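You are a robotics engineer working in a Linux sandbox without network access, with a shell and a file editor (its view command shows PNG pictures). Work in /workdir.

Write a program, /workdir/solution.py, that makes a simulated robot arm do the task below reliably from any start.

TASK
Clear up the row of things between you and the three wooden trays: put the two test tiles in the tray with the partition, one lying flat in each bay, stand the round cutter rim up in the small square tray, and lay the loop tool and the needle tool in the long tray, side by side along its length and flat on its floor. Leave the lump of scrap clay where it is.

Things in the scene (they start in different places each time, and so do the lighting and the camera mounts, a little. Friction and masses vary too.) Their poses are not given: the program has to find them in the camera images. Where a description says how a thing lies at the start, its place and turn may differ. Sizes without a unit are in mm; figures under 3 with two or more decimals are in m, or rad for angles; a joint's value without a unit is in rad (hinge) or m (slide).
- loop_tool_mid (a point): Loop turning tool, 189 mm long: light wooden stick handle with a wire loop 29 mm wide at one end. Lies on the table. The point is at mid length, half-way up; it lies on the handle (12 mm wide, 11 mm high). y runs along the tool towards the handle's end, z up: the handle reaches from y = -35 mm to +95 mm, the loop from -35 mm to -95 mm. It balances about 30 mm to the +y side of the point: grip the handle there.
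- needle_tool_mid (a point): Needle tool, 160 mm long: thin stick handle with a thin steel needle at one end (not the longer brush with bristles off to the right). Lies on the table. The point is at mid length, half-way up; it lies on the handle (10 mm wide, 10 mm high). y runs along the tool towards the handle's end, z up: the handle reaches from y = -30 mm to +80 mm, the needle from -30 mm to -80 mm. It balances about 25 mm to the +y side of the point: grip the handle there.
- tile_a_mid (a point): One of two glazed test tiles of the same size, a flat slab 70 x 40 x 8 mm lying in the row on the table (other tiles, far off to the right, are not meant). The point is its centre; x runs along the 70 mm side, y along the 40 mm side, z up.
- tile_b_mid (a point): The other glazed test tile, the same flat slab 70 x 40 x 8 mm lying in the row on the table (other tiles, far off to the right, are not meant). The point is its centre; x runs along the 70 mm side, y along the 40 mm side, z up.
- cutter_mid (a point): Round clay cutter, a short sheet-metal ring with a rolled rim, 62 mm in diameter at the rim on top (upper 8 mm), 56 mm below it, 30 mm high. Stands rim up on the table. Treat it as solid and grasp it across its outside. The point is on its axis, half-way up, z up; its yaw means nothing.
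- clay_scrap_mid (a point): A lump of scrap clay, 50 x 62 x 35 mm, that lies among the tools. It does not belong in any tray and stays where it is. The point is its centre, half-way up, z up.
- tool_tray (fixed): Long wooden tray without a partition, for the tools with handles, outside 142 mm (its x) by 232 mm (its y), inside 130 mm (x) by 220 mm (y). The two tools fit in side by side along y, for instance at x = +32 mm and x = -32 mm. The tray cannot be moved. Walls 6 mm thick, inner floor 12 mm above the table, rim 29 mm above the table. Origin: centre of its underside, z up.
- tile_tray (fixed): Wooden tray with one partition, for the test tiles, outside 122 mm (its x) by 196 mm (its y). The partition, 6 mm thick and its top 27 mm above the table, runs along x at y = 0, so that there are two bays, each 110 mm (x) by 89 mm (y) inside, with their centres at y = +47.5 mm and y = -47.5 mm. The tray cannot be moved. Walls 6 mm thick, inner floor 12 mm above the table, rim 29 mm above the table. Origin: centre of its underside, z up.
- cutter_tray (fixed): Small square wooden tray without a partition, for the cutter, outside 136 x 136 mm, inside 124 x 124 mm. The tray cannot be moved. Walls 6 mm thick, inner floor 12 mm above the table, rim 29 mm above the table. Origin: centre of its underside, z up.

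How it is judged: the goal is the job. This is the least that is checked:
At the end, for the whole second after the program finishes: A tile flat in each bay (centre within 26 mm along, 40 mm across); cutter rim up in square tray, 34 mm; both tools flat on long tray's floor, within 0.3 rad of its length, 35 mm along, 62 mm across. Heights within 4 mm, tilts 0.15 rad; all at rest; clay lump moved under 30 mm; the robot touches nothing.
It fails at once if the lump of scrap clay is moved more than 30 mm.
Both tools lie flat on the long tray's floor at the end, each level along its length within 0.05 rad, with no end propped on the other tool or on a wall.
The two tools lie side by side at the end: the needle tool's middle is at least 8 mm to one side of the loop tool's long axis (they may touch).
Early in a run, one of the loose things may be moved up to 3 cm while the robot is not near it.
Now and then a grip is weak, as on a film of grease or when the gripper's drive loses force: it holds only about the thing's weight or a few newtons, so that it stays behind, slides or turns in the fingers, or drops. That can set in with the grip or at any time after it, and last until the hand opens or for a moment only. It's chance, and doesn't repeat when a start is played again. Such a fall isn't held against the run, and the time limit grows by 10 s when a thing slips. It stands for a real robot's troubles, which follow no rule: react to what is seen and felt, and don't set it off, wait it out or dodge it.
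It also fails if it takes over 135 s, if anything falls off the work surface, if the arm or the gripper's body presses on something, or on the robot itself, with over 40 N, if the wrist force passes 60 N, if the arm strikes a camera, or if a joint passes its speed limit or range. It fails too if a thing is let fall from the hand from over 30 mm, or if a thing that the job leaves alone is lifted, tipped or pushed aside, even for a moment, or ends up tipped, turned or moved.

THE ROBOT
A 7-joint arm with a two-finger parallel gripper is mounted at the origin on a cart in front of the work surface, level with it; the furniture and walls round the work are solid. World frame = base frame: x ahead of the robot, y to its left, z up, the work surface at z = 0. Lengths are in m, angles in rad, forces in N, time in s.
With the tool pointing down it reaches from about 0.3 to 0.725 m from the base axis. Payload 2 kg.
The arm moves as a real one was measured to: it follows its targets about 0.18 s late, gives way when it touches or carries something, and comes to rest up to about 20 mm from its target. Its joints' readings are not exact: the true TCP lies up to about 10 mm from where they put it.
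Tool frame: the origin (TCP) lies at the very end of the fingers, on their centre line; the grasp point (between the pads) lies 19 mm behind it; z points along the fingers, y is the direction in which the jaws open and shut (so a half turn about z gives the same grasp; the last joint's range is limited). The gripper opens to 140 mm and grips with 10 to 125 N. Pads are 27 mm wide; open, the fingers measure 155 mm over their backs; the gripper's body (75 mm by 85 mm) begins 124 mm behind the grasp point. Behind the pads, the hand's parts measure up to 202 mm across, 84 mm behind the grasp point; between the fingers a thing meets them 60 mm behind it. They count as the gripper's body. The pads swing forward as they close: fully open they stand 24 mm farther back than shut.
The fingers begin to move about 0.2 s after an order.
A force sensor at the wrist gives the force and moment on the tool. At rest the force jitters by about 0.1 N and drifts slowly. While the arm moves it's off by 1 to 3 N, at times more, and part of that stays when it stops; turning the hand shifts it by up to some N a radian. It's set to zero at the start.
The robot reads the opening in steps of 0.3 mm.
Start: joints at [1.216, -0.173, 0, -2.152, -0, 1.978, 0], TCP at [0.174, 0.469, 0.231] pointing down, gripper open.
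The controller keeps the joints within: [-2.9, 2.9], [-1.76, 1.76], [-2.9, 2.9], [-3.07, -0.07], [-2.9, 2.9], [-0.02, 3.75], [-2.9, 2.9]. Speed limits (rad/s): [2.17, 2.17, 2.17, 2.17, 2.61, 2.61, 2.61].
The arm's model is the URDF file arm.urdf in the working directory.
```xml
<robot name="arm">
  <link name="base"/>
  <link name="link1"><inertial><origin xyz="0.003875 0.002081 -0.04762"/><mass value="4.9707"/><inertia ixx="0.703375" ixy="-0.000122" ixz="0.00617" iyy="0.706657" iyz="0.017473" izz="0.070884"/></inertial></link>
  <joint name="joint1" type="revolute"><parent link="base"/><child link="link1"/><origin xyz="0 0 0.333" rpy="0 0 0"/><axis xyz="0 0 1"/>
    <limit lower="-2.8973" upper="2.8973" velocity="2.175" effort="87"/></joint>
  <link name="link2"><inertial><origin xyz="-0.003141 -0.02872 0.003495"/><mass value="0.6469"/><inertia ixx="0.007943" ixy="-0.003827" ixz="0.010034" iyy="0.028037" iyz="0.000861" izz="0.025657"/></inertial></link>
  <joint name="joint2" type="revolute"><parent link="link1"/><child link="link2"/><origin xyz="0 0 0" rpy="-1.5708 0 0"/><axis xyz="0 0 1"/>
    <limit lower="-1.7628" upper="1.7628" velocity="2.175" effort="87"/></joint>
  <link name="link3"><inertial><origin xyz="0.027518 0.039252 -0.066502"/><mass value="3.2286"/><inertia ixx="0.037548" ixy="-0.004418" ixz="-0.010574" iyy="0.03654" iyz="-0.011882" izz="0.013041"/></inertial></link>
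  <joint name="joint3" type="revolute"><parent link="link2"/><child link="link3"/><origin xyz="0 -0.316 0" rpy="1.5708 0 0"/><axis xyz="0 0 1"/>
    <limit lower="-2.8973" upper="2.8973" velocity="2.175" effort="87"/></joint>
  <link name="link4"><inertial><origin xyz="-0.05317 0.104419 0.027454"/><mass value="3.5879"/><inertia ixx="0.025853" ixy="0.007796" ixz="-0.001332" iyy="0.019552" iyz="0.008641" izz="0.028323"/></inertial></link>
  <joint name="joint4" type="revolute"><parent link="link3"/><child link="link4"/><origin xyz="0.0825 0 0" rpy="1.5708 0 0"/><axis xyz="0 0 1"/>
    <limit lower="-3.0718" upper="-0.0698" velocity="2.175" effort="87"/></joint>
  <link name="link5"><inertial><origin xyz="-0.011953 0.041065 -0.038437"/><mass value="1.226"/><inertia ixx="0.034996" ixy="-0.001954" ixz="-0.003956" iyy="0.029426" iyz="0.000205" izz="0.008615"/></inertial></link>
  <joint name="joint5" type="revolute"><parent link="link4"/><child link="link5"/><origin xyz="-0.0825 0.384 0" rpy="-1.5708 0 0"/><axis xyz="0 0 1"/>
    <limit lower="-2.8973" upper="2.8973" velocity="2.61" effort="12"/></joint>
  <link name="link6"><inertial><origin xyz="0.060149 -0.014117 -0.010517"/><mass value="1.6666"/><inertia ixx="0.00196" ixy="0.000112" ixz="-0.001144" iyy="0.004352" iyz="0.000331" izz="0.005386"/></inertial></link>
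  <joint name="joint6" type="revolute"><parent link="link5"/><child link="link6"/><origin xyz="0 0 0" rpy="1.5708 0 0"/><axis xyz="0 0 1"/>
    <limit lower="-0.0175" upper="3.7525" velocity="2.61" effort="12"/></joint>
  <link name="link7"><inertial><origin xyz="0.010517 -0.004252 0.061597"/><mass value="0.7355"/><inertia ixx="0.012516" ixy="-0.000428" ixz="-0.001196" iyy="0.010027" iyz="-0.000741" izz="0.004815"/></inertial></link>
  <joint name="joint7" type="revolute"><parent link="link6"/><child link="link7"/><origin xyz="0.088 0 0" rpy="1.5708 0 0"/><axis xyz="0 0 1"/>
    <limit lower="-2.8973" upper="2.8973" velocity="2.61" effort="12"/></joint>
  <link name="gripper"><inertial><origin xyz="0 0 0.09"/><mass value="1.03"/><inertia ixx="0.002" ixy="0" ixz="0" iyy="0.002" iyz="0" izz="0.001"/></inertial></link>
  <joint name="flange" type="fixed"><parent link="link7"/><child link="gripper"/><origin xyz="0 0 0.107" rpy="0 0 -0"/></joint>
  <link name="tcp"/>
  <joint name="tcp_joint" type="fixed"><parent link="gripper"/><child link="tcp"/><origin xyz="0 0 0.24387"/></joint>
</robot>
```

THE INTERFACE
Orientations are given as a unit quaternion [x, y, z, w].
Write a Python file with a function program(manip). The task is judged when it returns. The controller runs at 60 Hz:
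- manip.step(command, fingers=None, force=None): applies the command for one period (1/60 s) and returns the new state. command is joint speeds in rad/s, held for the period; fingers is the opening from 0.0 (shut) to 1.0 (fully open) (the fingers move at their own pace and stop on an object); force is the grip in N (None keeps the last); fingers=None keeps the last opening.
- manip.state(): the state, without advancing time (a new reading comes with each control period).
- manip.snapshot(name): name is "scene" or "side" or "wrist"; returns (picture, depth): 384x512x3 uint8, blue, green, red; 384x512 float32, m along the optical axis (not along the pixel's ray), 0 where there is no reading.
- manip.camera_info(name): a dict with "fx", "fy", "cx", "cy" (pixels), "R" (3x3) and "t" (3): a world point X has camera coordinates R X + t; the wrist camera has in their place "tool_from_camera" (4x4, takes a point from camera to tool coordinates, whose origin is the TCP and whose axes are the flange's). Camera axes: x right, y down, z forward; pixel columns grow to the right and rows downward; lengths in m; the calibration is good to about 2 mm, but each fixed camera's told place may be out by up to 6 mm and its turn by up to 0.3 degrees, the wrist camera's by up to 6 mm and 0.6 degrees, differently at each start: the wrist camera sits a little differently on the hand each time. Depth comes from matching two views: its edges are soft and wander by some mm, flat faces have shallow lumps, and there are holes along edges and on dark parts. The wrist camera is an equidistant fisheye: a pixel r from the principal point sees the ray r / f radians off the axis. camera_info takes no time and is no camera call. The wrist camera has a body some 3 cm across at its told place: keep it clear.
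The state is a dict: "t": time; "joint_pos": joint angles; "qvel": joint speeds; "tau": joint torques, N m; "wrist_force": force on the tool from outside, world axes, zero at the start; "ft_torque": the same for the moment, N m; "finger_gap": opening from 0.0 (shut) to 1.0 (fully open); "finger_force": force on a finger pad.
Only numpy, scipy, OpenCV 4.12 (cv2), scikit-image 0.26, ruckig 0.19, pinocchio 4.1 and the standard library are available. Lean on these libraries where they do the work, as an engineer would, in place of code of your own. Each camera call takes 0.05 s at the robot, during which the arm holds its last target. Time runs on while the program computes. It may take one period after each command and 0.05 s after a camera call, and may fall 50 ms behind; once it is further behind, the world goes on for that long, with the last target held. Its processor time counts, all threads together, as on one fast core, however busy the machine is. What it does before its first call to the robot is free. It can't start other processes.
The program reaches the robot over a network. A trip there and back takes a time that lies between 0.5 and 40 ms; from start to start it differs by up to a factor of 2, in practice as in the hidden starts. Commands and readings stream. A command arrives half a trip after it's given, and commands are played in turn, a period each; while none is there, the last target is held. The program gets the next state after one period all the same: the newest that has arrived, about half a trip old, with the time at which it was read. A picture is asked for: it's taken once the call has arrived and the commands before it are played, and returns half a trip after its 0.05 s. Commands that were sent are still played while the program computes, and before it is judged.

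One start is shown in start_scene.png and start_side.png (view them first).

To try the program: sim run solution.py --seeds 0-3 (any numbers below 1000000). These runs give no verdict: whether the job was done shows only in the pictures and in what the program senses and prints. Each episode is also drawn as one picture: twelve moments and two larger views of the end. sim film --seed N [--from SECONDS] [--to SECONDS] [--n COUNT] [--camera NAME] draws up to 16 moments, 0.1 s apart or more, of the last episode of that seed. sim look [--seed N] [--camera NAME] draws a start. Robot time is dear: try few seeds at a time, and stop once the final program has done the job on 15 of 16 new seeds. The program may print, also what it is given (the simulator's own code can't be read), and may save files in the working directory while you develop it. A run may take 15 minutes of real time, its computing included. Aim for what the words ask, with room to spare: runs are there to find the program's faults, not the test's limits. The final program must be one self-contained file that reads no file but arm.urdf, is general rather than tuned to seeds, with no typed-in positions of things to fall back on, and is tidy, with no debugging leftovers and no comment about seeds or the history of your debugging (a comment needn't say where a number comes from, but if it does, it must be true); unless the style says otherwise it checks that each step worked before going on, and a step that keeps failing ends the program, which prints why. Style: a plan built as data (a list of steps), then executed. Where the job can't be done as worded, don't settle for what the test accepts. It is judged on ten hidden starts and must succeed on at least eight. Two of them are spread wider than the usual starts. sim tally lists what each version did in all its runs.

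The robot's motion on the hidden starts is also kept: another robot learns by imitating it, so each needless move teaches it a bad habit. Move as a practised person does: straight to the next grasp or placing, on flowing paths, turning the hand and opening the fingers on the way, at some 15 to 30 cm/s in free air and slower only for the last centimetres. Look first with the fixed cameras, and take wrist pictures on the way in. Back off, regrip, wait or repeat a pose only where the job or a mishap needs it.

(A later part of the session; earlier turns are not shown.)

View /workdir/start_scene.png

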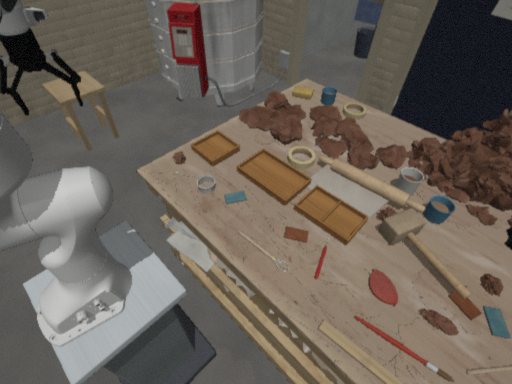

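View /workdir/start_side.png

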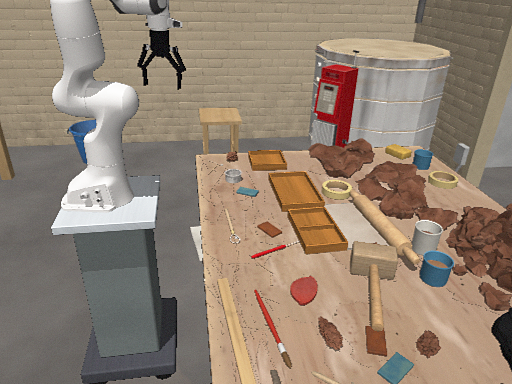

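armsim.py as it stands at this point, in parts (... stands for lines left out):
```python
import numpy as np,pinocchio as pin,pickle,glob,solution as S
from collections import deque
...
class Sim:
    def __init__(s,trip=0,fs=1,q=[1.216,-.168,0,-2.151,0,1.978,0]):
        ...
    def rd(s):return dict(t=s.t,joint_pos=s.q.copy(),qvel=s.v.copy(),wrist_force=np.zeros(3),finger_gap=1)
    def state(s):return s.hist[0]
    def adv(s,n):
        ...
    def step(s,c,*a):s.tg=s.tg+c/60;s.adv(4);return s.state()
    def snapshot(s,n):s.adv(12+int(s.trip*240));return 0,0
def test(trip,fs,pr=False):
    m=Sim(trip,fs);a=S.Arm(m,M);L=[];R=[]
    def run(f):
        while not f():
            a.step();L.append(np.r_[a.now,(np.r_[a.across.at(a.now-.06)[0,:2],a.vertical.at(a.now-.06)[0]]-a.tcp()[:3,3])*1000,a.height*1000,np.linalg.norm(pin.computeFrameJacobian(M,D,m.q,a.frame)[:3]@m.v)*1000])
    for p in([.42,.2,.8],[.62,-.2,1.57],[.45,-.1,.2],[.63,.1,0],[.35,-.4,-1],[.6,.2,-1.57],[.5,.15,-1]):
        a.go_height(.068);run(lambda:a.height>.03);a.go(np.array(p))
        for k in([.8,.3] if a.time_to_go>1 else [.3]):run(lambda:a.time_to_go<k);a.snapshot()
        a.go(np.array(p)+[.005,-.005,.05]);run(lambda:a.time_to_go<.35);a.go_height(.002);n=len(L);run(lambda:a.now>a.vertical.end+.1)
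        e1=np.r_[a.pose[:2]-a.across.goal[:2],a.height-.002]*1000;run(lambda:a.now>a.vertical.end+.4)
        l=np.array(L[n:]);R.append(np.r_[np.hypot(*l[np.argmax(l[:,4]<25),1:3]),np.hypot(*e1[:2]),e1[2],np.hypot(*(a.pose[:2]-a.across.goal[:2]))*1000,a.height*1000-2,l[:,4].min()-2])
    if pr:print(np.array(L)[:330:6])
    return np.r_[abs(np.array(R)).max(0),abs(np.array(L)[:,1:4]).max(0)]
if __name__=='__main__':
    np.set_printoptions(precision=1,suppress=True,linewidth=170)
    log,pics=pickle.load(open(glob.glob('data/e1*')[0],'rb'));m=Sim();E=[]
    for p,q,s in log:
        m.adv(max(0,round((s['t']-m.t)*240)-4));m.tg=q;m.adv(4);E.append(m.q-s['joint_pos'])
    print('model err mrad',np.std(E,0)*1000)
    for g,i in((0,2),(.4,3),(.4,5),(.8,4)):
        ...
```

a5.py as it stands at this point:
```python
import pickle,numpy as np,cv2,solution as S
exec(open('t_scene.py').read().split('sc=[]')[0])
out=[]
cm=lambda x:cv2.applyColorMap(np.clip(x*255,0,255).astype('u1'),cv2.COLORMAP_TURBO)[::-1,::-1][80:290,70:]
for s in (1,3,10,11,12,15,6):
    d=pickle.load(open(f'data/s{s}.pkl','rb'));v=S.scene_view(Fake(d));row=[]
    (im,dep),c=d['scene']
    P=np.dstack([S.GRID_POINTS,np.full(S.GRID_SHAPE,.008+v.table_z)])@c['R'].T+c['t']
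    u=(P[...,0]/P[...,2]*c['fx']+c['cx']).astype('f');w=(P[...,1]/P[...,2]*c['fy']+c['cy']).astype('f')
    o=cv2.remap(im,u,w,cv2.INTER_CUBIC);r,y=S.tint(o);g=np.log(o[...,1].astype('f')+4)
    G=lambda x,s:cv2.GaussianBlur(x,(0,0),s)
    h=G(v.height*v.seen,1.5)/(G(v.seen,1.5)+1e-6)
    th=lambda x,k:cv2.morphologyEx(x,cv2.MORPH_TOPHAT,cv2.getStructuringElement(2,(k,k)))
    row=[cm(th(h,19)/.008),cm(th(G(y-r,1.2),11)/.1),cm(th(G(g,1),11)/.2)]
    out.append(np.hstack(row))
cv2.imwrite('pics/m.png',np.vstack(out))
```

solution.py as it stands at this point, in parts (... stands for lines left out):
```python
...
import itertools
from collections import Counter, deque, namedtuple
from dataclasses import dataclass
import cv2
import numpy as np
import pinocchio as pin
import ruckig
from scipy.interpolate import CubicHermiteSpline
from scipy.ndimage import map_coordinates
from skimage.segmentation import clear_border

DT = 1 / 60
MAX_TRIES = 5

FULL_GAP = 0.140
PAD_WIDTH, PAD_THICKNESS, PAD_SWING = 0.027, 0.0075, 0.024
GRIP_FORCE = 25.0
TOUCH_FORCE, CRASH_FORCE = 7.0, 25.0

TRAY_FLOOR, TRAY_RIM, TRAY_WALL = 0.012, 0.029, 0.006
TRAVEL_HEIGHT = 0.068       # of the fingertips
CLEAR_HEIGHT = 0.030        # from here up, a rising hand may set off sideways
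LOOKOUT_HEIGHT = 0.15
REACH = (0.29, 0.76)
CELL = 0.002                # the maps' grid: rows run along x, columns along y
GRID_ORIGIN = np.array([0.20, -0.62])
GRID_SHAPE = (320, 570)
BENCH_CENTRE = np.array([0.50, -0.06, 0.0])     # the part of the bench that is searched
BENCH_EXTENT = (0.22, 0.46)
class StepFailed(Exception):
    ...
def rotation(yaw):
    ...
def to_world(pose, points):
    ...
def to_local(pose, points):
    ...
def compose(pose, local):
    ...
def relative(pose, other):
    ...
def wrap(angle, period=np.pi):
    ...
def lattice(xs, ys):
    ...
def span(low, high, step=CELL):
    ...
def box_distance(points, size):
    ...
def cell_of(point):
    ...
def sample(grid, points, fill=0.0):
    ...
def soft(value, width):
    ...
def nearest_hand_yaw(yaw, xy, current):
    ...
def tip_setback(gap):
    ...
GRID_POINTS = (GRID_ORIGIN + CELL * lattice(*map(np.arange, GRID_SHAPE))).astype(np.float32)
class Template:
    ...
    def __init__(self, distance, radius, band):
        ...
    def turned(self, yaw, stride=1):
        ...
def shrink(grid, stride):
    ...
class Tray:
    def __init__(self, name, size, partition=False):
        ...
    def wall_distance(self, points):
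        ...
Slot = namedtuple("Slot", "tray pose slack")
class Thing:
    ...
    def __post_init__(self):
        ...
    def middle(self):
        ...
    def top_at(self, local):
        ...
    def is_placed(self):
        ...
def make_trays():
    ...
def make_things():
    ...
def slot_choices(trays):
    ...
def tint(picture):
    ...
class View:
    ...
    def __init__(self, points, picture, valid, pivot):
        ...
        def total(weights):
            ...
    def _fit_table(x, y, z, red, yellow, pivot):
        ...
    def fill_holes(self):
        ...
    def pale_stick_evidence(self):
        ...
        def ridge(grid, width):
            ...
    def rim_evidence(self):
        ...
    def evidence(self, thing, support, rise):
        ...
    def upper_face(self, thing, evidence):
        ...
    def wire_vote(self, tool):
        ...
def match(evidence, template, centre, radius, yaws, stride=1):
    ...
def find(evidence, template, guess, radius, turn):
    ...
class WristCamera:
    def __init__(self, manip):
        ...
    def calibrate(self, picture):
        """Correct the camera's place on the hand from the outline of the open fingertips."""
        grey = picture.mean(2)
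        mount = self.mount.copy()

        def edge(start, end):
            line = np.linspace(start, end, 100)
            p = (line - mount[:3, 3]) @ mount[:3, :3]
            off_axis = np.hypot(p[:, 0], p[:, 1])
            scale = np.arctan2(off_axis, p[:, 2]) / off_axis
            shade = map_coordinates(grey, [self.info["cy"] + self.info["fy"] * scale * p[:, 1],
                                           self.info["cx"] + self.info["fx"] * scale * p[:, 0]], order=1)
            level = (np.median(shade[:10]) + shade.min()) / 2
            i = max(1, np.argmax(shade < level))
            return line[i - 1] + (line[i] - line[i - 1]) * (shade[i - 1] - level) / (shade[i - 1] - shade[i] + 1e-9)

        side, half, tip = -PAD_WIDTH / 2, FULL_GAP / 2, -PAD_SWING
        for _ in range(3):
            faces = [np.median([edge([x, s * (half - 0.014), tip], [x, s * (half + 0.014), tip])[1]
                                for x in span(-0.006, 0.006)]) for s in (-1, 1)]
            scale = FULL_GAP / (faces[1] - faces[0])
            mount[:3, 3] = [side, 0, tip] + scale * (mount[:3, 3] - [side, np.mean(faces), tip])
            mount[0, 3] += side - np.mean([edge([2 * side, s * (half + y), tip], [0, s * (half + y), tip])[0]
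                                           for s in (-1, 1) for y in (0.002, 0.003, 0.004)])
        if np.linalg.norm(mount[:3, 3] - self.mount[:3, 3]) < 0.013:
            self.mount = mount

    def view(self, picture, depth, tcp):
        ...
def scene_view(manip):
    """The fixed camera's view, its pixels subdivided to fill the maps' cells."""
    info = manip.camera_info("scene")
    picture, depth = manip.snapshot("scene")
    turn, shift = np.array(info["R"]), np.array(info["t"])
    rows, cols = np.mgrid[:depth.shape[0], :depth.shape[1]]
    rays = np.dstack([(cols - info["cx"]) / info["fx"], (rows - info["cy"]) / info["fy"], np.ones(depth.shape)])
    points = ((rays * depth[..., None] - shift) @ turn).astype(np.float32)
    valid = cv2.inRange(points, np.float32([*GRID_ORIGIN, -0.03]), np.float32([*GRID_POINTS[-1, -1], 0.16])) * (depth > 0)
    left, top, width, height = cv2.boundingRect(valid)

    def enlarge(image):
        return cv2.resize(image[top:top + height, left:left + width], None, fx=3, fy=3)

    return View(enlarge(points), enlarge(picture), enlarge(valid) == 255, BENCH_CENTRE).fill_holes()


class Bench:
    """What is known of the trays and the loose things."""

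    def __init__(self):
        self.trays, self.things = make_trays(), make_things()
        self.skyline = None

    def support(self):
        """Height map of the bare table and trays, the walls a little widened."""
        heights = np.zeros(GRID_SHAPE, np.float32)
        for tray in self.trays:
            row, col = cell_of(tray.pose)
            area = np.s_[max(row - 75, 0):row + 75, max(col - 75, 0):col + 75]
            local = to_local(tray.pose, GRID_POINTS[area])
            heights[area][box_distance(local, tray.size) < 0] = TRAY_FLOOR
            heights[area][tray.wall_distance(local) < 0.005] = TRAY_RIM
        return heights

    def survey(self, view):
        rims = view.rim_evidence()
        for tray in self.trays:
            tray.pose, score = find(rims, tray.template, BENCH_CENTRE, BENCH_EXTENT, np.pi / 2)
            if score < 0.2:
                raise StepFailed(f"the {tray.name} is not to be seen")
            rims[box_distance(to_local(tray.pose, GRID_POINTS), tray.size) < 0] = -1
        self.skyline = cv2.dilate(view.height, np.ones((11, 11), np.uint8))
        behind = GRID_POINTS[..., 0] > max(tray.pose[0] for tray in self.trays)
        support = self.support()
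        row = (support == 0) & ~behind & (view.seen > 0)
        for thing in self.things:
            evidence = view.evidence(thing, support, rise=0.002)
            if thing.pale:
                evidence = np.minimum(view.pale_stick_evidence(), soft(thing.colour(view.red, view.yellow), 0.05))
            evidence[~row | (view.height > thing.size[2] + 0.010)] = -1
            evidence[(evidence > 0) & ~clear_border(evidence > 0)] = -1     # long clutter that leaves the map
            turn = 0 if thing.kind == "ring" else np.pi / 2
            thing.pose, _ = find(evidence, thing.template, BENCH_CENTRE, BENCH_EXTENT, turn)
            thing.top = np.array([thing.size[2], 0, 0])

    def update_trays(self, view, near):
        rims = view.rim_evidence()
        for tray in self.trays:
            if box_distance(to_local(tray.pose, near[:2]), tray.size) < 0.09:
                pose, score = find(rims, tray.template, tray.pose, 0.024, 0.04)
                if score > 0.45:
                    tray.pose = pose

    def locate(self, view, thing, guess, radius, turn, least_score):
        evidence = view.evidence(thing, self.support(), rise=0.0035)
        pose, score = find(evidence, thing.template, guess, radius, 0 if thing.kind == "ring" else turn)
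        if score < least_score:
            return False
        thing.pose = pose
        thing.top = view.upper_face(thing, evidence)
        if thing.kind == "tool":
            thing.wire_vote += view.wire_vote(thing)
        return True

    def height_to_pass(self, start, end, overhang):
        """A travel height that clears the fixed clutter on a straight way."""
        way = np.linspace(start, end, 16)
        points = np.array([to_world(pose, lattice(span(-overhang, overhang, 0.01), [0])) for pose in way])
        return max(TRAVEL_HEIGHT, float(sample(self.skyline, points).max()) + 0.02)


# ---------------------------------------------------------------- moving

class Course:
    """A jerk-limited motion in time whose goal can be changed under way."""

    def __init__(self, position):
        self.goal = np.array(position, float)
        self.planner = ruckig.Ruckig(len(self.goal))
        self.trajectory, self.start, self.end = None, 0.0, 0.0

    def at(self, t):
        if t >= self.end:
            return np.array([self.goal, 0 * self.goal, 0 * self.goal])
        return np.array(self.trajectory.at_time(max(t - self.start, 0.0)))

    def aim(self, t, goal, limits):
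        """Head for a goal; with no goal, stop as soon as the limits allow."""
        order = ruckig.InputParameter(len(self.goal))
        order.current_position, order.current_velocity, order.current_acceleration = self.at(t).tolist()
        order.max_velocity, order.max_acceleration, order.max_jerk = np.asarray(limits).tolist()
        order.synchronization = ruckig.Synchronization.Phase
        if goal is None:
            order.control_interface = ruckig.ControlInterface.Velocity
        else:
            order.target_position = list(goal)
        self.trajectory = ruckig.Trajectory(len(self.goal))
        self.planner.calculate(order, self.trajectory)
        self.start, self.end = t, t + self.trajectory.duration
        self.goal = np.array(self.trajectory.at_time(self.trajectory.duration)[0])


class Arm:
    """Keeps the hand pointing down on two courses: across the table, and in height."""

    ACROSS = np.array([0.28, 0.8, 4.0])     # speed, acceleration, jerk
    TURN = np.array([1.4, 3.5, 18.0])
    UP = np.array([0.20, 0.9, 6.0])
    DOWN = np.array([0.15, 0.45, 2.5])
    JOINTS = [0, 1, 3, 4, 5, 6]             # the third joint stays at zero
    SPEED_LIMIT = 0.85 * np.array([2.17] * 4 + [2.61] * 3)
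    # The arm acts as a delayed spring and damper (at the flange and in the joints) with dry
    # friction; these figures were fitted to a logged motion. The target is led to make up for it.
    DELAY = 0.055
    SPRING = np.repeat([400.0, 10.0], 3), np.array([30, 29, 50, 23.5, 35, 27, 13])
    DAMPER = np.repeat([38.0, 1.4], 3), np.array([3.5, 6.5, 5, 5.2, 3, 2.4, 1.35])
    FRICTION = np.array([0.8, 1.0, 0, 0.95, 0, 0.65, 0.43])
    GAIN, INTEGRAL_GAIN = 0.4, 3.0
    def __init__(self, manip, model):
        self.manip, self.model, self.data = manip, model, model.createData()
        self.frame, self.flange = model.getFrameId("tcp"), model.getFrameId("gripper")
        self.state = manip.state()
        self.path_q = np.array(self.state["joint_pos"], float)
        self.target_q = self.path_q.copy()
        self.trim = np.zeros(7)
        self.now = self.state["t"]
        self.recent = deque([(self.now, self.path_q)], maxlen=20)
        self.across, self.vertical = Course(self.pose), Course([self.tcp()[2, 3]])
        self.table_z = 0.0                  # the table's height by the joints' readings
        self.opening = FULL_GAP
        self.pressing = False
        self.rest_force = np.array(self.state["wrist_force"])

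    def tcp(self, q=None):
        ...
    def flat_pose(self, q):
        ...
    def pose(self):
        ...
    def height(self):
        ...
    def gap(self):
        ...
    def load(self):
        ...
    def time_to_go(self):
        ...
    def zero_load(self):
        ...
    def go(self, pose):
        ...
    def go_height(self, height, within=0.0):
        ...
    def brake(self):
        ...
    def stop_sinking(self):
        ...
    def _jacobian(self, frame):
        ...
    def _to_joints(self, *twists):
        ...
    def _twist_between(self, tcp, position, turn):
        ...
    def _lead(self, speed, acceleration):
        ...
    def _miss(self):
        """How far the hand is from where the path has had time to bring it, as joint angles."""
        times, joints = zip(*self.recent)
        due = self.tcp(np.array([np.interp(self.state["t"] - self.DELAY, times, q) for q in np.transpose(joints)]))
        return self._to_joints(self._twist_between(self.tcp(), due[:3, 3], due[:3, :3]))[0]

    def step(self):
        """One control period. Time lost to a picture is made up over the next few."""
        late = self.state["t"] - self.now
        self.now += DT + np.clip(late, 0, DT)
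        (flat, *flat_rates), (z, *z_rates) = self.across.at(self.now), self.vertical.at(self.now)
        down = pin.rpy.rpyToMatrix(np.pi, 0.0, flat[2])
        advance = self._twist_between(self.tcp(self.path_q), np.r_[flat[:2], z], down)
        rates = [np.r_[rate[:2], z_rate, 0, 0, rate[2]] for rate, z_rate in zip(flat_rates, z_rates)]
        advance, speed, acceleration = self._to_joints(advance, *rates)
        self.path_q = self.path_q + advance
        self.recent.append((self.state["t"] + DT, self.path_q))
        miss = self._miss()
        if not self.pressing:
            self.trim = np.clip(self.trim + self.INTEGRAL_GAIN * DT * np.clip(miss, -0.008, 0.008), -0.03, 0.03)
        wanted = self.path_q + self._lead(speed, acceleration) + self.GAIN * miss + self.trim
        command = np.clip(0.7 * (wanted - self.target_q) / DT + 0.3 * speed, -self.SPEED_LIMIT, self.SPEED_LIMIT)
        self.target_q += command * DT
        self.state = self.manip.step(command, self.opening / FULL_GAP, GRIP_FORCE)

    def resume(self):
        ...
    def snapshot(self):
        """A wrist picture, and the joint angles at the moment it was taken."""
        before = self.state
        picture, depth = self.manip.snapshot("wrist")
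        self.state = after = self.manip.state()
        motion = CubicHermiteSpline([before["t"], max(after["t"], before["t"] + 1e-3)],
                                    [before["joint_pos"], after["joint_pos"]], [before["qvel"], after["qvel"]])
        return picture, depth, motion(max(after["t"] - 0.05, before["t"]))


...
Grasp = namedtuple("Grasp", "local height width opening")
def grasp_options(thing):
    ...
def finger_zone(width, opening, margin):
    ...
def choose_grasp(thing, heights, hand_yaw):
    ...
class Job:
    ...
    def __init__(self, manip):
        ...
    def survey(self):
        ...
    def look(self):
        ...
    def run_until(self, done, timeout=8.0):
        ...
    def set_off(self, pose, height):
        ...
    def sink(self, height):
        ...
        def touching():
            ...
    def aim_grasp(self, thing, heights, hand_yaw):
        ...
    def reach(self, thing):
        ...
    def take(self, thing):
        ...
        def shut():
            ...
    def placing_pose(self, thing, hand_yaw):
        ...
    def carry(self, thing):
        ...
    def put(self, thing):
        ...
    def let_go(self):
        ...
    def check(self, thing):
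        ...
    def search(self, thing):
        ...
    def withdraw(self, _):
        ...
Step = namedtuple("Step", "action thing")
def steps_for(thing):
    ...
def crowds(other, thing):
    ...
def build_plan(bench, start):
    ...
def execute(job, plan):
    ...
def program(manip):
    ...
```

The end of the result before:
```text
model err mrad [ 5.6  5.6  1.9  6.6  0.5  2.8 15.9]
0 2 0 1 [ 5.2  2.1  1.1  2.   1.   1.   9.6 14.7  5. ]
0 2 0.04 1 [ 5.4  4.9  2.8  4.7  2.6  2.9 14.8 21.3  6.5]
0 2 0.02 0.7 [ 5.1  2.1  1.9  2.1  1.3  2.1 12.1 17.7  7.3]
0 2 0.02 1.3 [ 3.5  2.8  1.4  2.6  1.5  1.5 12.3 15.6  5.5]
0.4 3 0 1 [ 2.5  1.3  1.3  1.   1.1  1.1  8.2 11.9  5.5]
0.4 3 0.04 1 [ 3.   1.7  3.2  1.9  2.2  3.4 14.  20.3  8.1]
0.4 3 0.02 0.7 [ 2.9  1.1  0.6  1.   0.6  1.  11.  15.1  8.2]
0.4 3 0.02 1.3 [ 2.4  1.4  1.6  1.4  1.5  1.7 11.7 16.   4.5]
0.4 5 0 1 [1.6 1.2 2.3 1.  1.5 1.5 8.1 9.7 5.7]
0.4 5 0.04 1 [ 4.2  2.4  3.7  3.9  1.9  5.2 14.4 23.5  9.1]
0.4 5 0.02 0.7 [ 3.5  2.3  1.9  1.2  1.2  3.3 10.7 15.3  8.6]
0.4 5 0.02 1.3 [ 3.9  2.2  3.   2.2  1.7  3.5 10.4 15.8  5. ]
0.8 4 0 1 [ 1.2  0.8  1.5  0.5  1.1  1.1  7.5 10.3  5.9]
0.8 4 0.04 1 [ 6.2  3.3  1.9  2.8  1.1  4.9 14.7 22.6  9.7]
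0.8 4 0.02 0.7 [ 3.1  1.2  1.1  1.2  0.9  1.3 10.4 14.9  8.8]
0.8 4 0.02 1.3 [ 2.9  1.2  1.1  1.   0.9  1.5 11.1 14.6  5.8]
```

```bash
cd /workdir; python - <<'E'
s=open('solution.py').read()
s=s.replace('self.state["t"] - self.DELAY, times','moment, times').replace('''        times, joints = zip(*self.recent)
''','''        times, joints = zip(*self.recent)
        moment = self.state["t"] - self.DELAY - self.trip
''').replace('''        self.table_z = 0.0 ''','''        self.trip = 0.0                     # the network's round trip, timed at each picture
        self.table_z = 0.0 ''')
s=s.replace('''        self.state = after = self.manip.state()
''','''        self.state = after = self.manip.state()
        self.trip += 0.5 * (np.clip(after["t"] - before["t"] - 0.05, 0, 0.05) - self.trip)
''')
s=s.replace("        if not self.pressing:\n            self.trim","        if not self.pressing and np.linalg.norm(flat_rates[0][:2]) < VV:\n            self.trim").replace("MAX_TRIES = 5","MAX_TRIES = 5\nVV=1")
open('solution.py','w').write(s)
s=open('armsim.py').read()
s=s.replace("for g,i in((0,2),(.4,3),(.4,5),(.8,4)):","for g,i,S.VV in((.4,3,1),(.4,3,.1),(.8,3,1),(.8,3,.1),(.8,4,.1),(1.1,4,.1)):")
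open('armsim.py','w').write(s)
E
OMP_NUM_THREADS=1 python armsim.py
```

```text
model err mrad [ 5.6  5.6  1.9  6.6  0.5  2.8 15.9]
0.4 3 0 1 [ 2.5  1.3  1.3  1.   1.1  1.1  8.2 11.9  5.5]
0.4 3 0.04 1 [ 4.8  1.5  1.5  1.   1.2  1.2 12.4 20.8  8.1]
0.4 3 0.02 0.7 [ 3.   1.3  1.4  0.6  1.4  1.3  9.5 13.4  8.2]
0.4 3 0.02 1.3 [ 2.7  1.6  1.   1.3  0.8  0.8  9.  13.2  4.5]
0.4 3 0 1 [ 1.1  1.1  1.1  0.9  0.9  0.9  9.6 16.   5.1]
0.4 3 0.04 1 [ 2.1  1.3  1.5  1.   1.2  1.2 11.9 18.3  7. ]
0.4 3 0.02 0.7 [ 2.6  1.3  1.2  1.   1.3  1.1 10.1 16.4  7.3]
0.4 3 0.02 1.3 [ 2.2  1.7  0.5  1.3  0.4  0.4 12.  16.8  4.8]
0.8 3 0 1 [ 1.3  1.2  1.2  0.9  0.9  0.9  7.8 10.5  5.8]
0.8 3 0.04 1 [ 3.   1.9  1.2  1.6  1.1  1.1 13.1 22.   9.3]
0.8 3 0.02 0.7 [ 2.1  1.   1.5  0.7  1.2  1.2 10.1 12.6  8.6]
0.8 3 0.02 1.3 [ 2.7  1.8  1.3  1.1  0.9  0.9  9.8 12.7  5.6]
0.8 3 0 1 [ 1.5  0.7  0.9  0.5  0.7  0.7  9.2 14.4  5.4]
0.8 3 0.04 1 [ 3.1  1.2  1.2  0.9  1.   1.  12.6 18.1  8.4]
0.8 3 0.02 0.7 [ 2.8  1.   1.   0.7  0.8  0.9  9.4 14.8  7.9]
0.8 3 0.02 1.3 [ 1.9  1.3  1.4  1.1  1.   1.  10.4 13.4  5.2]
0.8 4 0 1 [ 1.5  0.7  1.2  0.5  0.9  0.9  9.  14.9  5.4]
0.8 4 0.04 1 [ 3.9  1.4  1.1  1.3  1.   1.  12.5 17.9  8.4]
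0.8 4 0.02 0.7 [ 3.1  1.   1.2  0.7  1.1  1.1  9.1 15.   7.9]
0.8 4 0.02 1.3 [ 2.1  1.4  1.4  1.   0.8  0.8 11.5 13.4  5.2]
1.1 4 0 1 [ 1.8  0.5  1.2  0.4  0.8  0.8  8.7 14.5  5.5]
1.1 4 0.04 1 [ 6.7  3.8  2.6  2.2  1.7  2.7 13.5 19.4  9.2]
1.1 4 0.02 0.7 [ 3.   0.9  2.   1.3  0.8  1.8  9.1 14.1  8.1]
1.1 4 0.02 1.3 [ 2.6  1.9  2.6  1.4  1.2  1.2  9.3 14.3  5.8]
```

```bash
cd /workdir; python - <<'E'
s=open('solution.py').read()
s=s.replace("< VV:","< 0.1:").replace("\nVV=1","").replace("= 0.4, 3.0","= 0.6, 3.0")
s=s.replace("""            self.mount = mount
""","""            self.mount = mount
            self.mount[2, 3] -= 0.0018      # the outline's bias, found by touching the table
""")
open('solution.py','w').write(s)
E
cat > hook.txt <<'E'

# ---- development hooks
import pickle,os,time
_L=dict(log=[],pics=[],ev=[]);_J=[None]
def _wrap(cls,name,after):
    f=getattr(cls,name)
    def g(self,*a,**k):
        r=f(self,*a,**k);after(self,r,*a);return r
    g.__name__=name;setattr(cls,name,g)
_wrap(Arm,'step',lambda a,r:_L['log'].append((a.state,a.now,a.across.at(a.now),a.vertical.at(a.now),a.table_z,a.opening,a.target_q.copy())))
_wrap(Arm,'snapshot',lambda a,r:_L['pics'].append((a.now,r[0],r[1],a.tcp(r[2]))))
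_sc=[];_f=find
def find(*a):
    r=_f(*a);_sc.append(round(r[1],2));return r
def _loc(b,r,view,t,guess,*a):
    d=t.pose-guess
    _L['ev'].append((len(_L['pics'])-1,t.name,r,t.pose.copy(),[x.pose.copy() for x in b.trays]))
    print(f'   {_J[0].arm.now:.1f} #{len(_L["pics"])-1} {r} sc{_sc[-4:]} d{(d*1000).round()} top{(t.top*1000).round(1)} v{t.wire_vote:.2f} tz{view.table_z*1000:.1f}') if _V else 0;_sc.clear()
_wrap(Bench,'locate',_loc)
def _st(n):
    def h(j,r,t):
        a=j.arm
        if n=='take':print(f'{a.now:.1f} took {t.name} loc{j.grasp.local.round(3)} h{j.grasp.height*1000:.1f} at{a.height*1000:.1f} gap{a.gap*1000:.1f} op{j.grasp.opening*1000:.0f} F{a.state["finger_force"]:.0f} press{a.pressing} uh{j.underhang*1000:.1f}')
        if n=='put':print(f'{a.now:.1f} put at{a.height*1000:.1f} press{a.pressing}') if _V or a.pressing else 0
        if n=='check':print(f'{a.now:.1f} ok err',((relative(t.slot.tray.pose,compose(t.pose,t.middle))-t.slot.pose)[:2]*1000).round(),'top',(t.top*1000).round(1),'vote %.1f'%t.wire_vote)
    return h
for n in('take','put','check'):_wrap(Job,n,_st(n))
_wrap(Job,'survey',lambda j,r:(_J.__setitem__(0,j),print(_sc),_sc.clear()))
_p=program
def program(m):
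    try:_p(m)
    finally:
        _L['mount']=_J[0].camera.mount;_L['info']=_J[0].camera.info;print('trip',round(_J[0].arm.trip,3),'file',os.getpid())
        pickle.dump(_L,open('data/r%d.pkl'%os.getpid(),'wb'))
E
cat > dev.sh <<'E'
(cat solution.py; echo "_V=$2"; cat hook.txt; [ -n "$3" ] && cat $3) > dev.py; sim run dev.py --seeds $1
E
bash dev.sh 0-1 1
```

```text
seed 0: ran (41.93 s, 0.28 s of it while the program computed)
  peaks (forces smoothed over 0.04 s; joint_speed as a share of its limit): {'wrist_N': 14.5, 'joint_speed': 0.75}
  printed:
    [0.65, 0.61, 0.56, 0.87, 0.84, 0.72, 0.81, 0.46]
       1.2 #0 True sc[0.89] d[11. -0. 24.] top[10.2 -2.7 11. ] v0.00 tz1.2
       1.7 #1 True sc[0.72] d[-5. -2. 23.] top[ 9.7 -1.2 -2. ] v0.00 tz1.8
    3.3 took brown tile loc[0 0 0] h2.7 at1.6 gap38.5 op62 F27 pressFalse uh1.2
       5.4 #2 True sc[0.29, 0.59] d[-1.  1. 80.] top[80.6 11.  19.2] v0.00 tz2.7
       5.9 #3 True sc[0.46, 0.46, 0.54] d[ -1.   1. -11.] top[82.3 14.9 19.7] v0.00 tz3.3
    6.8 s, put brown tile: the hand ran into something
    6.8 s, search brown tile: the hand ran into something
       7.9 #4 True sc[0.56, 0.46, 0.9] d[-3. -1. 27.] top[21.7  2.  -0.8] v0.00 tz3.3
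       8.0 #5 True sc[0.57, 0.48, 0.89] d[ 0. -0.  1.] top[21.5  3.3  2.9] v0.00 tz3.4
    9.2 took brown tile loc[0 0 0] h14.5 at14.7 gap38.2 op52 F25 pressFalse uh2.5
       9.7 #6 True sc[0.54, 0.39, 0.56] d[ 0.  1. 17.] top[62.6 -1.9  5.3] v0.00 tz3.4
    10.9 put at13.9 pressFalse
       11.3 #7 True sc[0.53, 0.34, 0.84] d[  1.  -0. -19.] top[21.5  1.8  6.9] v0.00 tz3.6
    11.3 ok err [ 0. -1.] top [21.5  1.8  6.9] vote 0.0
       11.6 #8 True sc[0.55, 0.44, 0.9] d[  0. -13.  12.] top[ 9.   3.7 -3.3] v0.00 tz3.4
       12.1 #9 True sc[0.16, 0.23, 0.92] d[1. 6. 1.] top[9.  0.4 6.9] v0.00 tz3.0
    13.5 took blue tile loc[0 0 0] h1.9 at0.8 gap38.5 op62 F25 pressFalse uh1.1
       14.4 #10 True sc[0.09, 0.23, 0.63] d[ 1.  1. 25.] top[80.   6.6  5.4] v0.00 tz3.2
       14.9 #11 True sc[0.44, 0.57] d[ 0.  1. 13.] top[82.7  8.9  8.5] v0.00 tz3.8
    16.0 put at13.8 pressTrue
       16.4 #12 True sc[0.5, 0.9] d[  1.  -2. -27.] top[21.4  0.6  1.2] v0.00 tz4.1
    16.4 ok err [ 4. -3.] top [21.4  0.6  1.2] vote 0.0
       16.6 #13 True sc[0.51, 0.83] d[  2. -12.  27.] top[10.6 -0.3  0. ] v-0.78 tz3.9
       17.1 #14 True sc[0.35, 0.64] d[-4.  6. 21.] top[10.6  0.4  0. ] v-1.43 tz3.7
    18.6 took needle tool loc[0 0 0] h1.6 at0.8 gap8.5 op32 F27 pressFalse uh1.0
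       20.1 #15 True sc[0.22, 0.58, 0.34] d[ 3.  1. 28.] top[ 81.5 -25.7   0. ] v-1.92 tz3.2
       20.6 #16 True sc[0.55, 0.36] d[ 1.  1. 46.] top[ 81.5 -33.5   0. ] v-2.51 tz3.3
    21.8 put at13.9 pressFalse
       22.2 #17 True sc[0.53, 0.71] d[ -2.   1. -65.] top[23.3 -3.5  0. ] v-3.16 tz3.4
    22.2 ok err [-0.  2.] top [23.3 -3.5  0. ] vote -3.2
       22.9 #18 True sc[0.48, 0.76] d[  7. -14.  37.] top[10.8  9.4  0. ] v-0.55 tz3.0
       23.5 #19 True sc[0.68] d[-4.  6. 21.] top[11.   8.8  0. ] v-0.98 tz2.8
    25.0 took loop tool loc[0 0 0] h1.5 at0.8 gap9.2 op34 F27 pressFalse uh1.0
       26.1 #20 True sc[0.04, 0.36, 0.32] d[-20.  19.  80.] top[ 75.9 568.3   0. ] v-1.03 tz3.0
       26.7 #21 True sc[0.03, 0.48, 0.38] d[-4. 22. 58.] top[ 73.  323.8   0. ] v-1.20 tz3.1
    27.8 put at30.6 pressTrue
       28.1 #22 True sc[0.04, 0.48, 0.56] d[   1.  -36. -132.] top[ 30.8 215.1   0. ] v-0.85 tz3.3
    28.1 s, check loop tool: it does not lie properly in its tray
       28.7 #23 True sc[0.09, 0.61, 0.7] d[ -1. -15.  -8.] top[ 34.  219.8   0. ] v0.31 tz3.3
       28.7 #24 True sc[0.09, 0.61, 0.71] d[-0. -0.  1.] top[ 33.9 218.8   0. ] v0.61 tz3.4
    30.0 took loop tool loc[0 0 0] h23.9 at22.4 gap9.2 op34 F27 pressFalse uh1.0
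       30.9 #25 True sc[0.46, 0.36] d[ 3.  6. 46.] top[ 79.2 197.1   0. ] v0.19 tz3.1
    32.0 put at19.6 pressTrue
       32.4 #26 True sc[0.42, 0.64] d[ -1.  -4. -32.] top[23.5 -4.1  0. ] v-0.11 tz3.2
    32.4 s, check loop tool: it does not lie properly in its tray
       32.9 #27 True sc[0.4, 0.75] d[-0. -1. -6.] top[23.5 -0.   0. ] v-0.33 tz3.1
       32.9 #28 True sc[0.4, 0.74] d[-0. -1. -4.] top[23.4  0.1  0. ] v-0.69 tz3.2
    34.2 took loop tool loc[0 0 0] h13.4 at13.3 gap9.2 op34 F26 pressFalse uh1.0
       35.1 #29 True sc[0.46, 0.35] d[1. 5. 5.] top[82.2 -6.9  0. ] v-1.27 tz3.2
    36.7 put at18.8 pressTrue
       37.1 #30 True sc[0.52, 0.66] d[-1. -4. 19.] top[ 29.8 128.2   0. ] v-1.36 tz3.1
    37.1 s, check loop tool: it does not lie properly in its tray
       37.6 #31 True sc[0.53, 0.77] d[-0. -1. -9.] top[ 30. 136.   0.] v-0.13 tz3.3
       37.8 #32 True sc[0.52, 0.78] d[ 0. -1.  1.] top[ 30.2 139.6   0. ] v-0.26 tz3.1
    39.1 took loop tool loc[0 0 0] h20.2 at19.4 gap9.2 op34 F27 pressFalse uh1.0
       39.5 #33 True sc[0.5, 0.39] d[-0.  6. -1.] top[ 43.5 120.3   0. ] v-0.60 tz3.3
    40.5 s, put loop tool: the hand ran into something
    40.6 s, search loop tool: the hand ran into something
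    Stopped: the loop tool failed 5 times, last because the hand ran into something
    trip 0.0 file 1706
seed 1: ran (16.48 s, 0.24 s of it while the program computed)
  peaks (forces smoothed over 0.04 s; joint_speed as a share of its limit): {'wrist_N': 12.66, 'joint_speed': 0.51}
  printed:
    [0.61, 0.64, 0.57, 0.86, 0.9, 0.59, 0.86, 0.68]
       1.8 #0 True sc[0.77] d[ 2. 16. 49.] top[11.6 -5.   0. ] v0.63 tz1.9
       2.3 #1 True sc[0.33, 0.66, 0.77] d[-4. -6. -1.] top[11.6 -0.3  0. ] v1.45 tz2.5
    3.8 took loop tool loc[0.009 0.    0.   ] h1.6 at0.7 gap9.2 op34 F26 pressTrue uh1.0
       5.4 #2 True sc[0.28, 0.4, 0.45] d[  1. -21.  -1.] top[79.7 -4.   0. ] v2.02 tz3.3
       5.8 #3 True sc[0.02, 0.52, 0.48] d[-1.  1. 31.] top[82.4  6.5  0. ] v2.59 tz3.7
    7.7 put at20.5 pressTrue
       8.1 #4 True sc[0.48, 0.7] d[  3.   8. -15.] top[  30.5 -139.4    0. ] v2.81 tz4.5
    8.1 s, check loop tool: it does not lie properly in its tray
       8.7 #5 True sc[0.51, 0.77] d[-0.  1. -5.] top[  30.7 -140.5    0. ] v0.12 tz4.3
       8.7 #6 True sc[0.51, 0.77] d[-0. -3.  2.] top[  30.3 -144.3    0. ] v0.04 tz4.4
    10.0 took loop tool loc[0 0 0] h20.3 at19.5 gap9.2 op34 F28 pressFalse uh1.0
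       10.5 #7 True sc[0.5, 0.44] d[-3. -3. 26.] top[  66.4 -124.6    0. ] v0.52 tz4.2
    11.3 s, put loop tool: the hand ran into something
    11.3 s, search loop tool: the hand ran into something
       12.5 #8 True sc[0.5, 0.76] d[ 0.  0. 11.] top[ 29.6 132.7   0. ] v-0.09 tz4.2
       12.5 #9 True sc[0.52, 0.77] d[-0.  1.  1.] top[ 30.2 137.3   0. ] v-0.20 tz4.0
    13.8 took loop tool loc[0 0 0] h20.2 at21.2 gap9.2 op34 F28 pressFalse uh2.1
       14.2 #10 True sc[0.48, 0.44] d[-1. -4. 10.] top[ 43.6 113.8   0. ] v-0.59 tz4.4
    15.2 s, put loop tool: the hand ran into something
    15.2 s, search loop tool: the hand ran into something
    Stopped: the loop tool failed 5 times, last because the hand ran into something
    trip 0.0 file 1707
seed 0 drawn, picture: /workdir/pics/film_27_0.png
seed 1 drawn, picture: /workdir/pics/film_27_1.png
2 run
```

```bash
cd /workdir; cat > show.py <<'E'
import sys,pickle,numpy as np,cv2,solution as S
L=pickle.load(open(f'data/r{sys.argv[1]}.pkl','rb'))
class F:
    def camera_info(s,n):return L['info']
c=S.WristCamera(F());c.mount=L['mount'];out=[];T={t.name:t for t in S.make_things()};TR=S.make_trays()
for i in map(int,sys.argv[2:]):
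    t,im,dep,tcp=L['pics'][i];v=c.view(im,dep,tcp)
    o=cv2.applyColorMap(np.clip((v.height+.008)/.09*255,0,255).astype('u1'),cv2.COLORMAP_TURBO);o[v.seen==0]=0;o=cv2.resize(o,None,fx=2,fy=2,interpolation=0)
    for k,n,r,p,trs in L['ev']:
        if k==i:
            for size,q in [(T[n].size,p)]+[(x.size,y) for x,y in zip(TR,trs)]:
                P=S.to_world(q,np.array([[1,1],[1,-1],[-1,-1],[-1,1]])*np.array(size[:2])/2)
                cv2.polylines(o,[np.rint(((P-S.GRID_ORIGIN)/S.CELL*2+.5)[:,::-1]).astype('i4')],True,(255,255,255))
    r,cc=S.cell_of(tcp[:2,3])*2;o=np.pad(o,((192,192),(192,192),(0,0)))[r:r+384,cc:cc+384][::-1,::-1]
    im=im.copy();cv2.putText(im,f'{i} {t:.1f}',(3,20),0,.7,(0,0,255),2);out.append(np.hstack([im,o]))
if len(out)%2:out.append(out[0]*0)
cv2.imwrite('pics/m.png',np.vstack([np.hstack(out[i:i+2]) for i in range(0,len(out),2)]))
E
cat > tr.py <<'E'
import sys,pickle,numpy as np,solution as S,pinocchio as pin
L=pickle.load(open(f'data/r{sys.argv[1]}.pkl','rb'));M=pin.buildModelFromUrdf('arm.urdf');D=M.createData()
np.set_printoptions(precision=1,suppress=True,linewidth=170)
for s,now,ac,ve,tz,op,tg in L['log'][::int(sys.argv[4])]:
    if float(sys.argv[2])<now<float(sys.argv[3]):
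        pin.framesForwardKinematics(M,D,s['joint_pos']);p=D.oMf[M.getFrameId('tcp')].translation
        print('%.2f'%now,np.r_[(ac[0,:2]-p[:2])*1e3,(ve[0]-tz)*1e3,(p[2]-tz)*1e3,s['wrist_force'],op*1e3,s['finger_gap']*140,s['finger_force']])
E
python show.py 1706 1 3 15 19 20 21 22 30; python tr.py 1706 6 7 2; python tr.py 1706 24.3 26.2 4
```

View /workdir/pics/m.png

```text
6.04 [ 2.1 -3.7 67.8 71.6  2.2 -2.8  0.1  0.  38.5 26.6]
6.08 [ 0.8 -3.8 67.7 71.1  1.6 -1.4 -0.1  0.  38.5 26.6]
6.11 [-0.4 -4.4 67.6 70.7  1.8 -1.4 -0.3  0.  38.5 26.6]
6.14 [-1.3 -5.2 67.1 70.2  1.1 -1.1 -0.3  0.  38.5 26.6]
6.18 [-1.8 -5.9 66.4 69.8  1.  -1.   0.5  0.  38.5 26.6]
6.21 [-2.  -6.4 65.2 69.3  0.8 -1.   0.1  0.  38.5 26.6]
6.24 [-1.9 -6.6 63.6 68.6  0.7 -0.7  0.3  0.  38.5 26.6]
6.28 [-1.5 -6.4 61.4 67.7  0.5 -0.6  0.3  0.  38.5 26.6]
6.31 [-1.  -5.8 58.8 66.4  0.2 -1.1  0.3  0.  38.5 26.6]
6.34 [-0.6 -4.9 55.7 64.7  0.6 -1.   0.8  0.  38.5 26.6]
6.38 [-0.3 -3.8 52.2 62.6  1.2 -1.   0.3  0.  38.5 26.6]
6.41 [-0.1 -2.7 48.4 59.8  0.8 -1.1  0.6  0.  38.5 26.6]
6.44 [ 0.  -1.7 44.4 56.5  0.5 -1.1  0.   0.  38.5 26.6]
6.48 [ 0.2 -0.9 40.3 52.7  0.3 -1.1  0.6  0.  38.5 26.6]
6.51 [ 0.3 -0.3 36.2 48.4 -0.8 -1.7 -0.1  0.  38.5 26.6]
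6.54 [ 0.6  0.  32.2 43.7 -0.1 -2.2  0.1  0.  38.5 26.6]
6.58 [ 0.8  0.1 28.4 38.9 -0.2 -1.7 -0.2  0.  38.5 26.6]
6.61 [ 1.  -0.  24.8 34.   0.4 -0.9 -0.6  0.  38.5 26.6]
6.64 [ 1.2 -0.1 21.6 29.3  1.1 -1.  -0.6  0.  38.5 26.6]
6.68 [ 1.4 -0.2 18.8 24.9  0.9 -1.3 -0.7  0.  38.5 26.6]
6.71 [ 1.4 -0.2 16.6 21.   1.8 -0.7 -0.4  0.  38.5 26.6]
6.74 [ 1.3 -0.1 14.8 17.6  1.  -1.  -0.9  0.  38.5 26.6]
6.78 [ 1.1 -0.1 13.5 14.9  0.6 -1.3 -1.5  0.  38.5 26.6]
6.81 [ 1.  -0.  12.7 12.9  1.1 -1.2 -1.3  0.  38.5 26.6]
6.84 [ 0.7  0.2 12.3 12.7  1.  -0.4  1.1  0.  38.5 26.6]
6.88 [-0.2  0.5 12.7 13.3  0.8 -1.7  0.9  0.  38.5 26.6]
6.91 [-0.4  0.6 12.6 13.5  1.3 -0.7  0.2  0.  38.5 26.6]
6.94 [-0.4  0.6 12.3 13.5  1.3 -0.7 -0.1  0.  38.5 26.6]
6.98 [-0.4  0.6 11.7 13.4  1.1 -0.9  0.   0.  38.5 26.6]
24.36 [-0.3 -0.8 11.  14.7 -0.  -0.8 -0.2 34.  34.1  0. ]
24.43 [-0.8 -0.7  6.   7.7  0.8 -1.3 -0.1 34.  34.1  0. ]
24.49 [-1.2 -0.5  3.   2.8  0.7 -1.4 -0.8 34.  34.1  0. ]
24.56 [-1.3 -0.5  1.7  0.2  0.9 -0.9 -0.1 34.  34.1  0. ]
24.63 [-1.2 -0.5  1.4 -0.5  0.8 -0.8 -0.3  0.  34.1  0. ]
24.69 [-1.2 -0.5  1.4 -0.5  0.9 -0.8  0.   0.  34.1  0. ]
24.76 [-1.2 -0.5  1.4 -0.5  0.6 -0.8  0.   0.  34.1  0. ]
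24.83 [-1.3  0.2  1.4 -0.1  0.5 -1.2 -0.3  0.  20.1  0. ]
24.89 [-1.6  0.9  1.4  0.5  1.1 -1.3  0.2  0.   9.2 26.7]
24.96 [-1.7  1.   1.4  0.8  0.8 -0.7 -0.2  0.   9.2 26.7]
25.03 [-1.7  1.   1.7  0.8  1.  -0.9 -0.2  0.   9.2 26.7]
25.09 [-1.8  1.1  3.7  0.9  1.  -0.8 -1.1  0.   9.2 26.7]
25.16 [-1.5  1.   9.3  2.7  0.8 -1.6 -1.5  0.   9.2 26.7]
25.23 [-0.9  0.8 18.6  7.7  1.9 -2.2 -1.7  0.   9.2 26.7]
25.29 [ 0.1  0.4 30.3 16.9  1.1 -1.3 -1.7  0.   9.2 26.7]
25.36 [ 1.3  0.1 42.8 29.3 -0.4 -1.3 -0.2  0.   9.2 26.7]
25.43 [ 2.4 -0.3 54.2 43.5  0.4 -1.  -1.3  0.   9.2 26.7]
25.49 [ 3.5 -0.3 62.7 57.1  1.9 -0.3  0.9  0.   9.2 26.7]
25.56 [ 4.9  0.4 67.3 67.8  0.8 -0.9  1.   0.   9.2 26.7]
25.63 [ 6.4  1.5 68.9 73.9 -0.6 -1.8  1.7  0.   9.9 19.1]
25.69 [ 7.8  2.5 69.  75.4 -1.5 -1.5  1.3  0.  10.9  3.1]
25.76 [ 9.5  2.8 69.  74.1 -0.4 -0.9  1.3  0.   8.9 31.5]
25.83 [10.8  2.9 69.  72.  -0.6 -1.9 -0.2  0.   8.9 31.5]
25.89 [10.8  2.9 69.  70.2  0.  -0.7 -0.8  0.   8.9 31.5]
25.96 [10.3  2.9 69.  69.   0.6 -1.6  0.5  0.   8.9 31.5]
26.03 [ 9.7  2.7 69.  68.6  0.  -2.2 -0.5  0.   8.9 31.5]
26.09 [ 9.4  2.7 69.  68.9  0.6 -2.2  0.6  0.   8.9 31.5]
```

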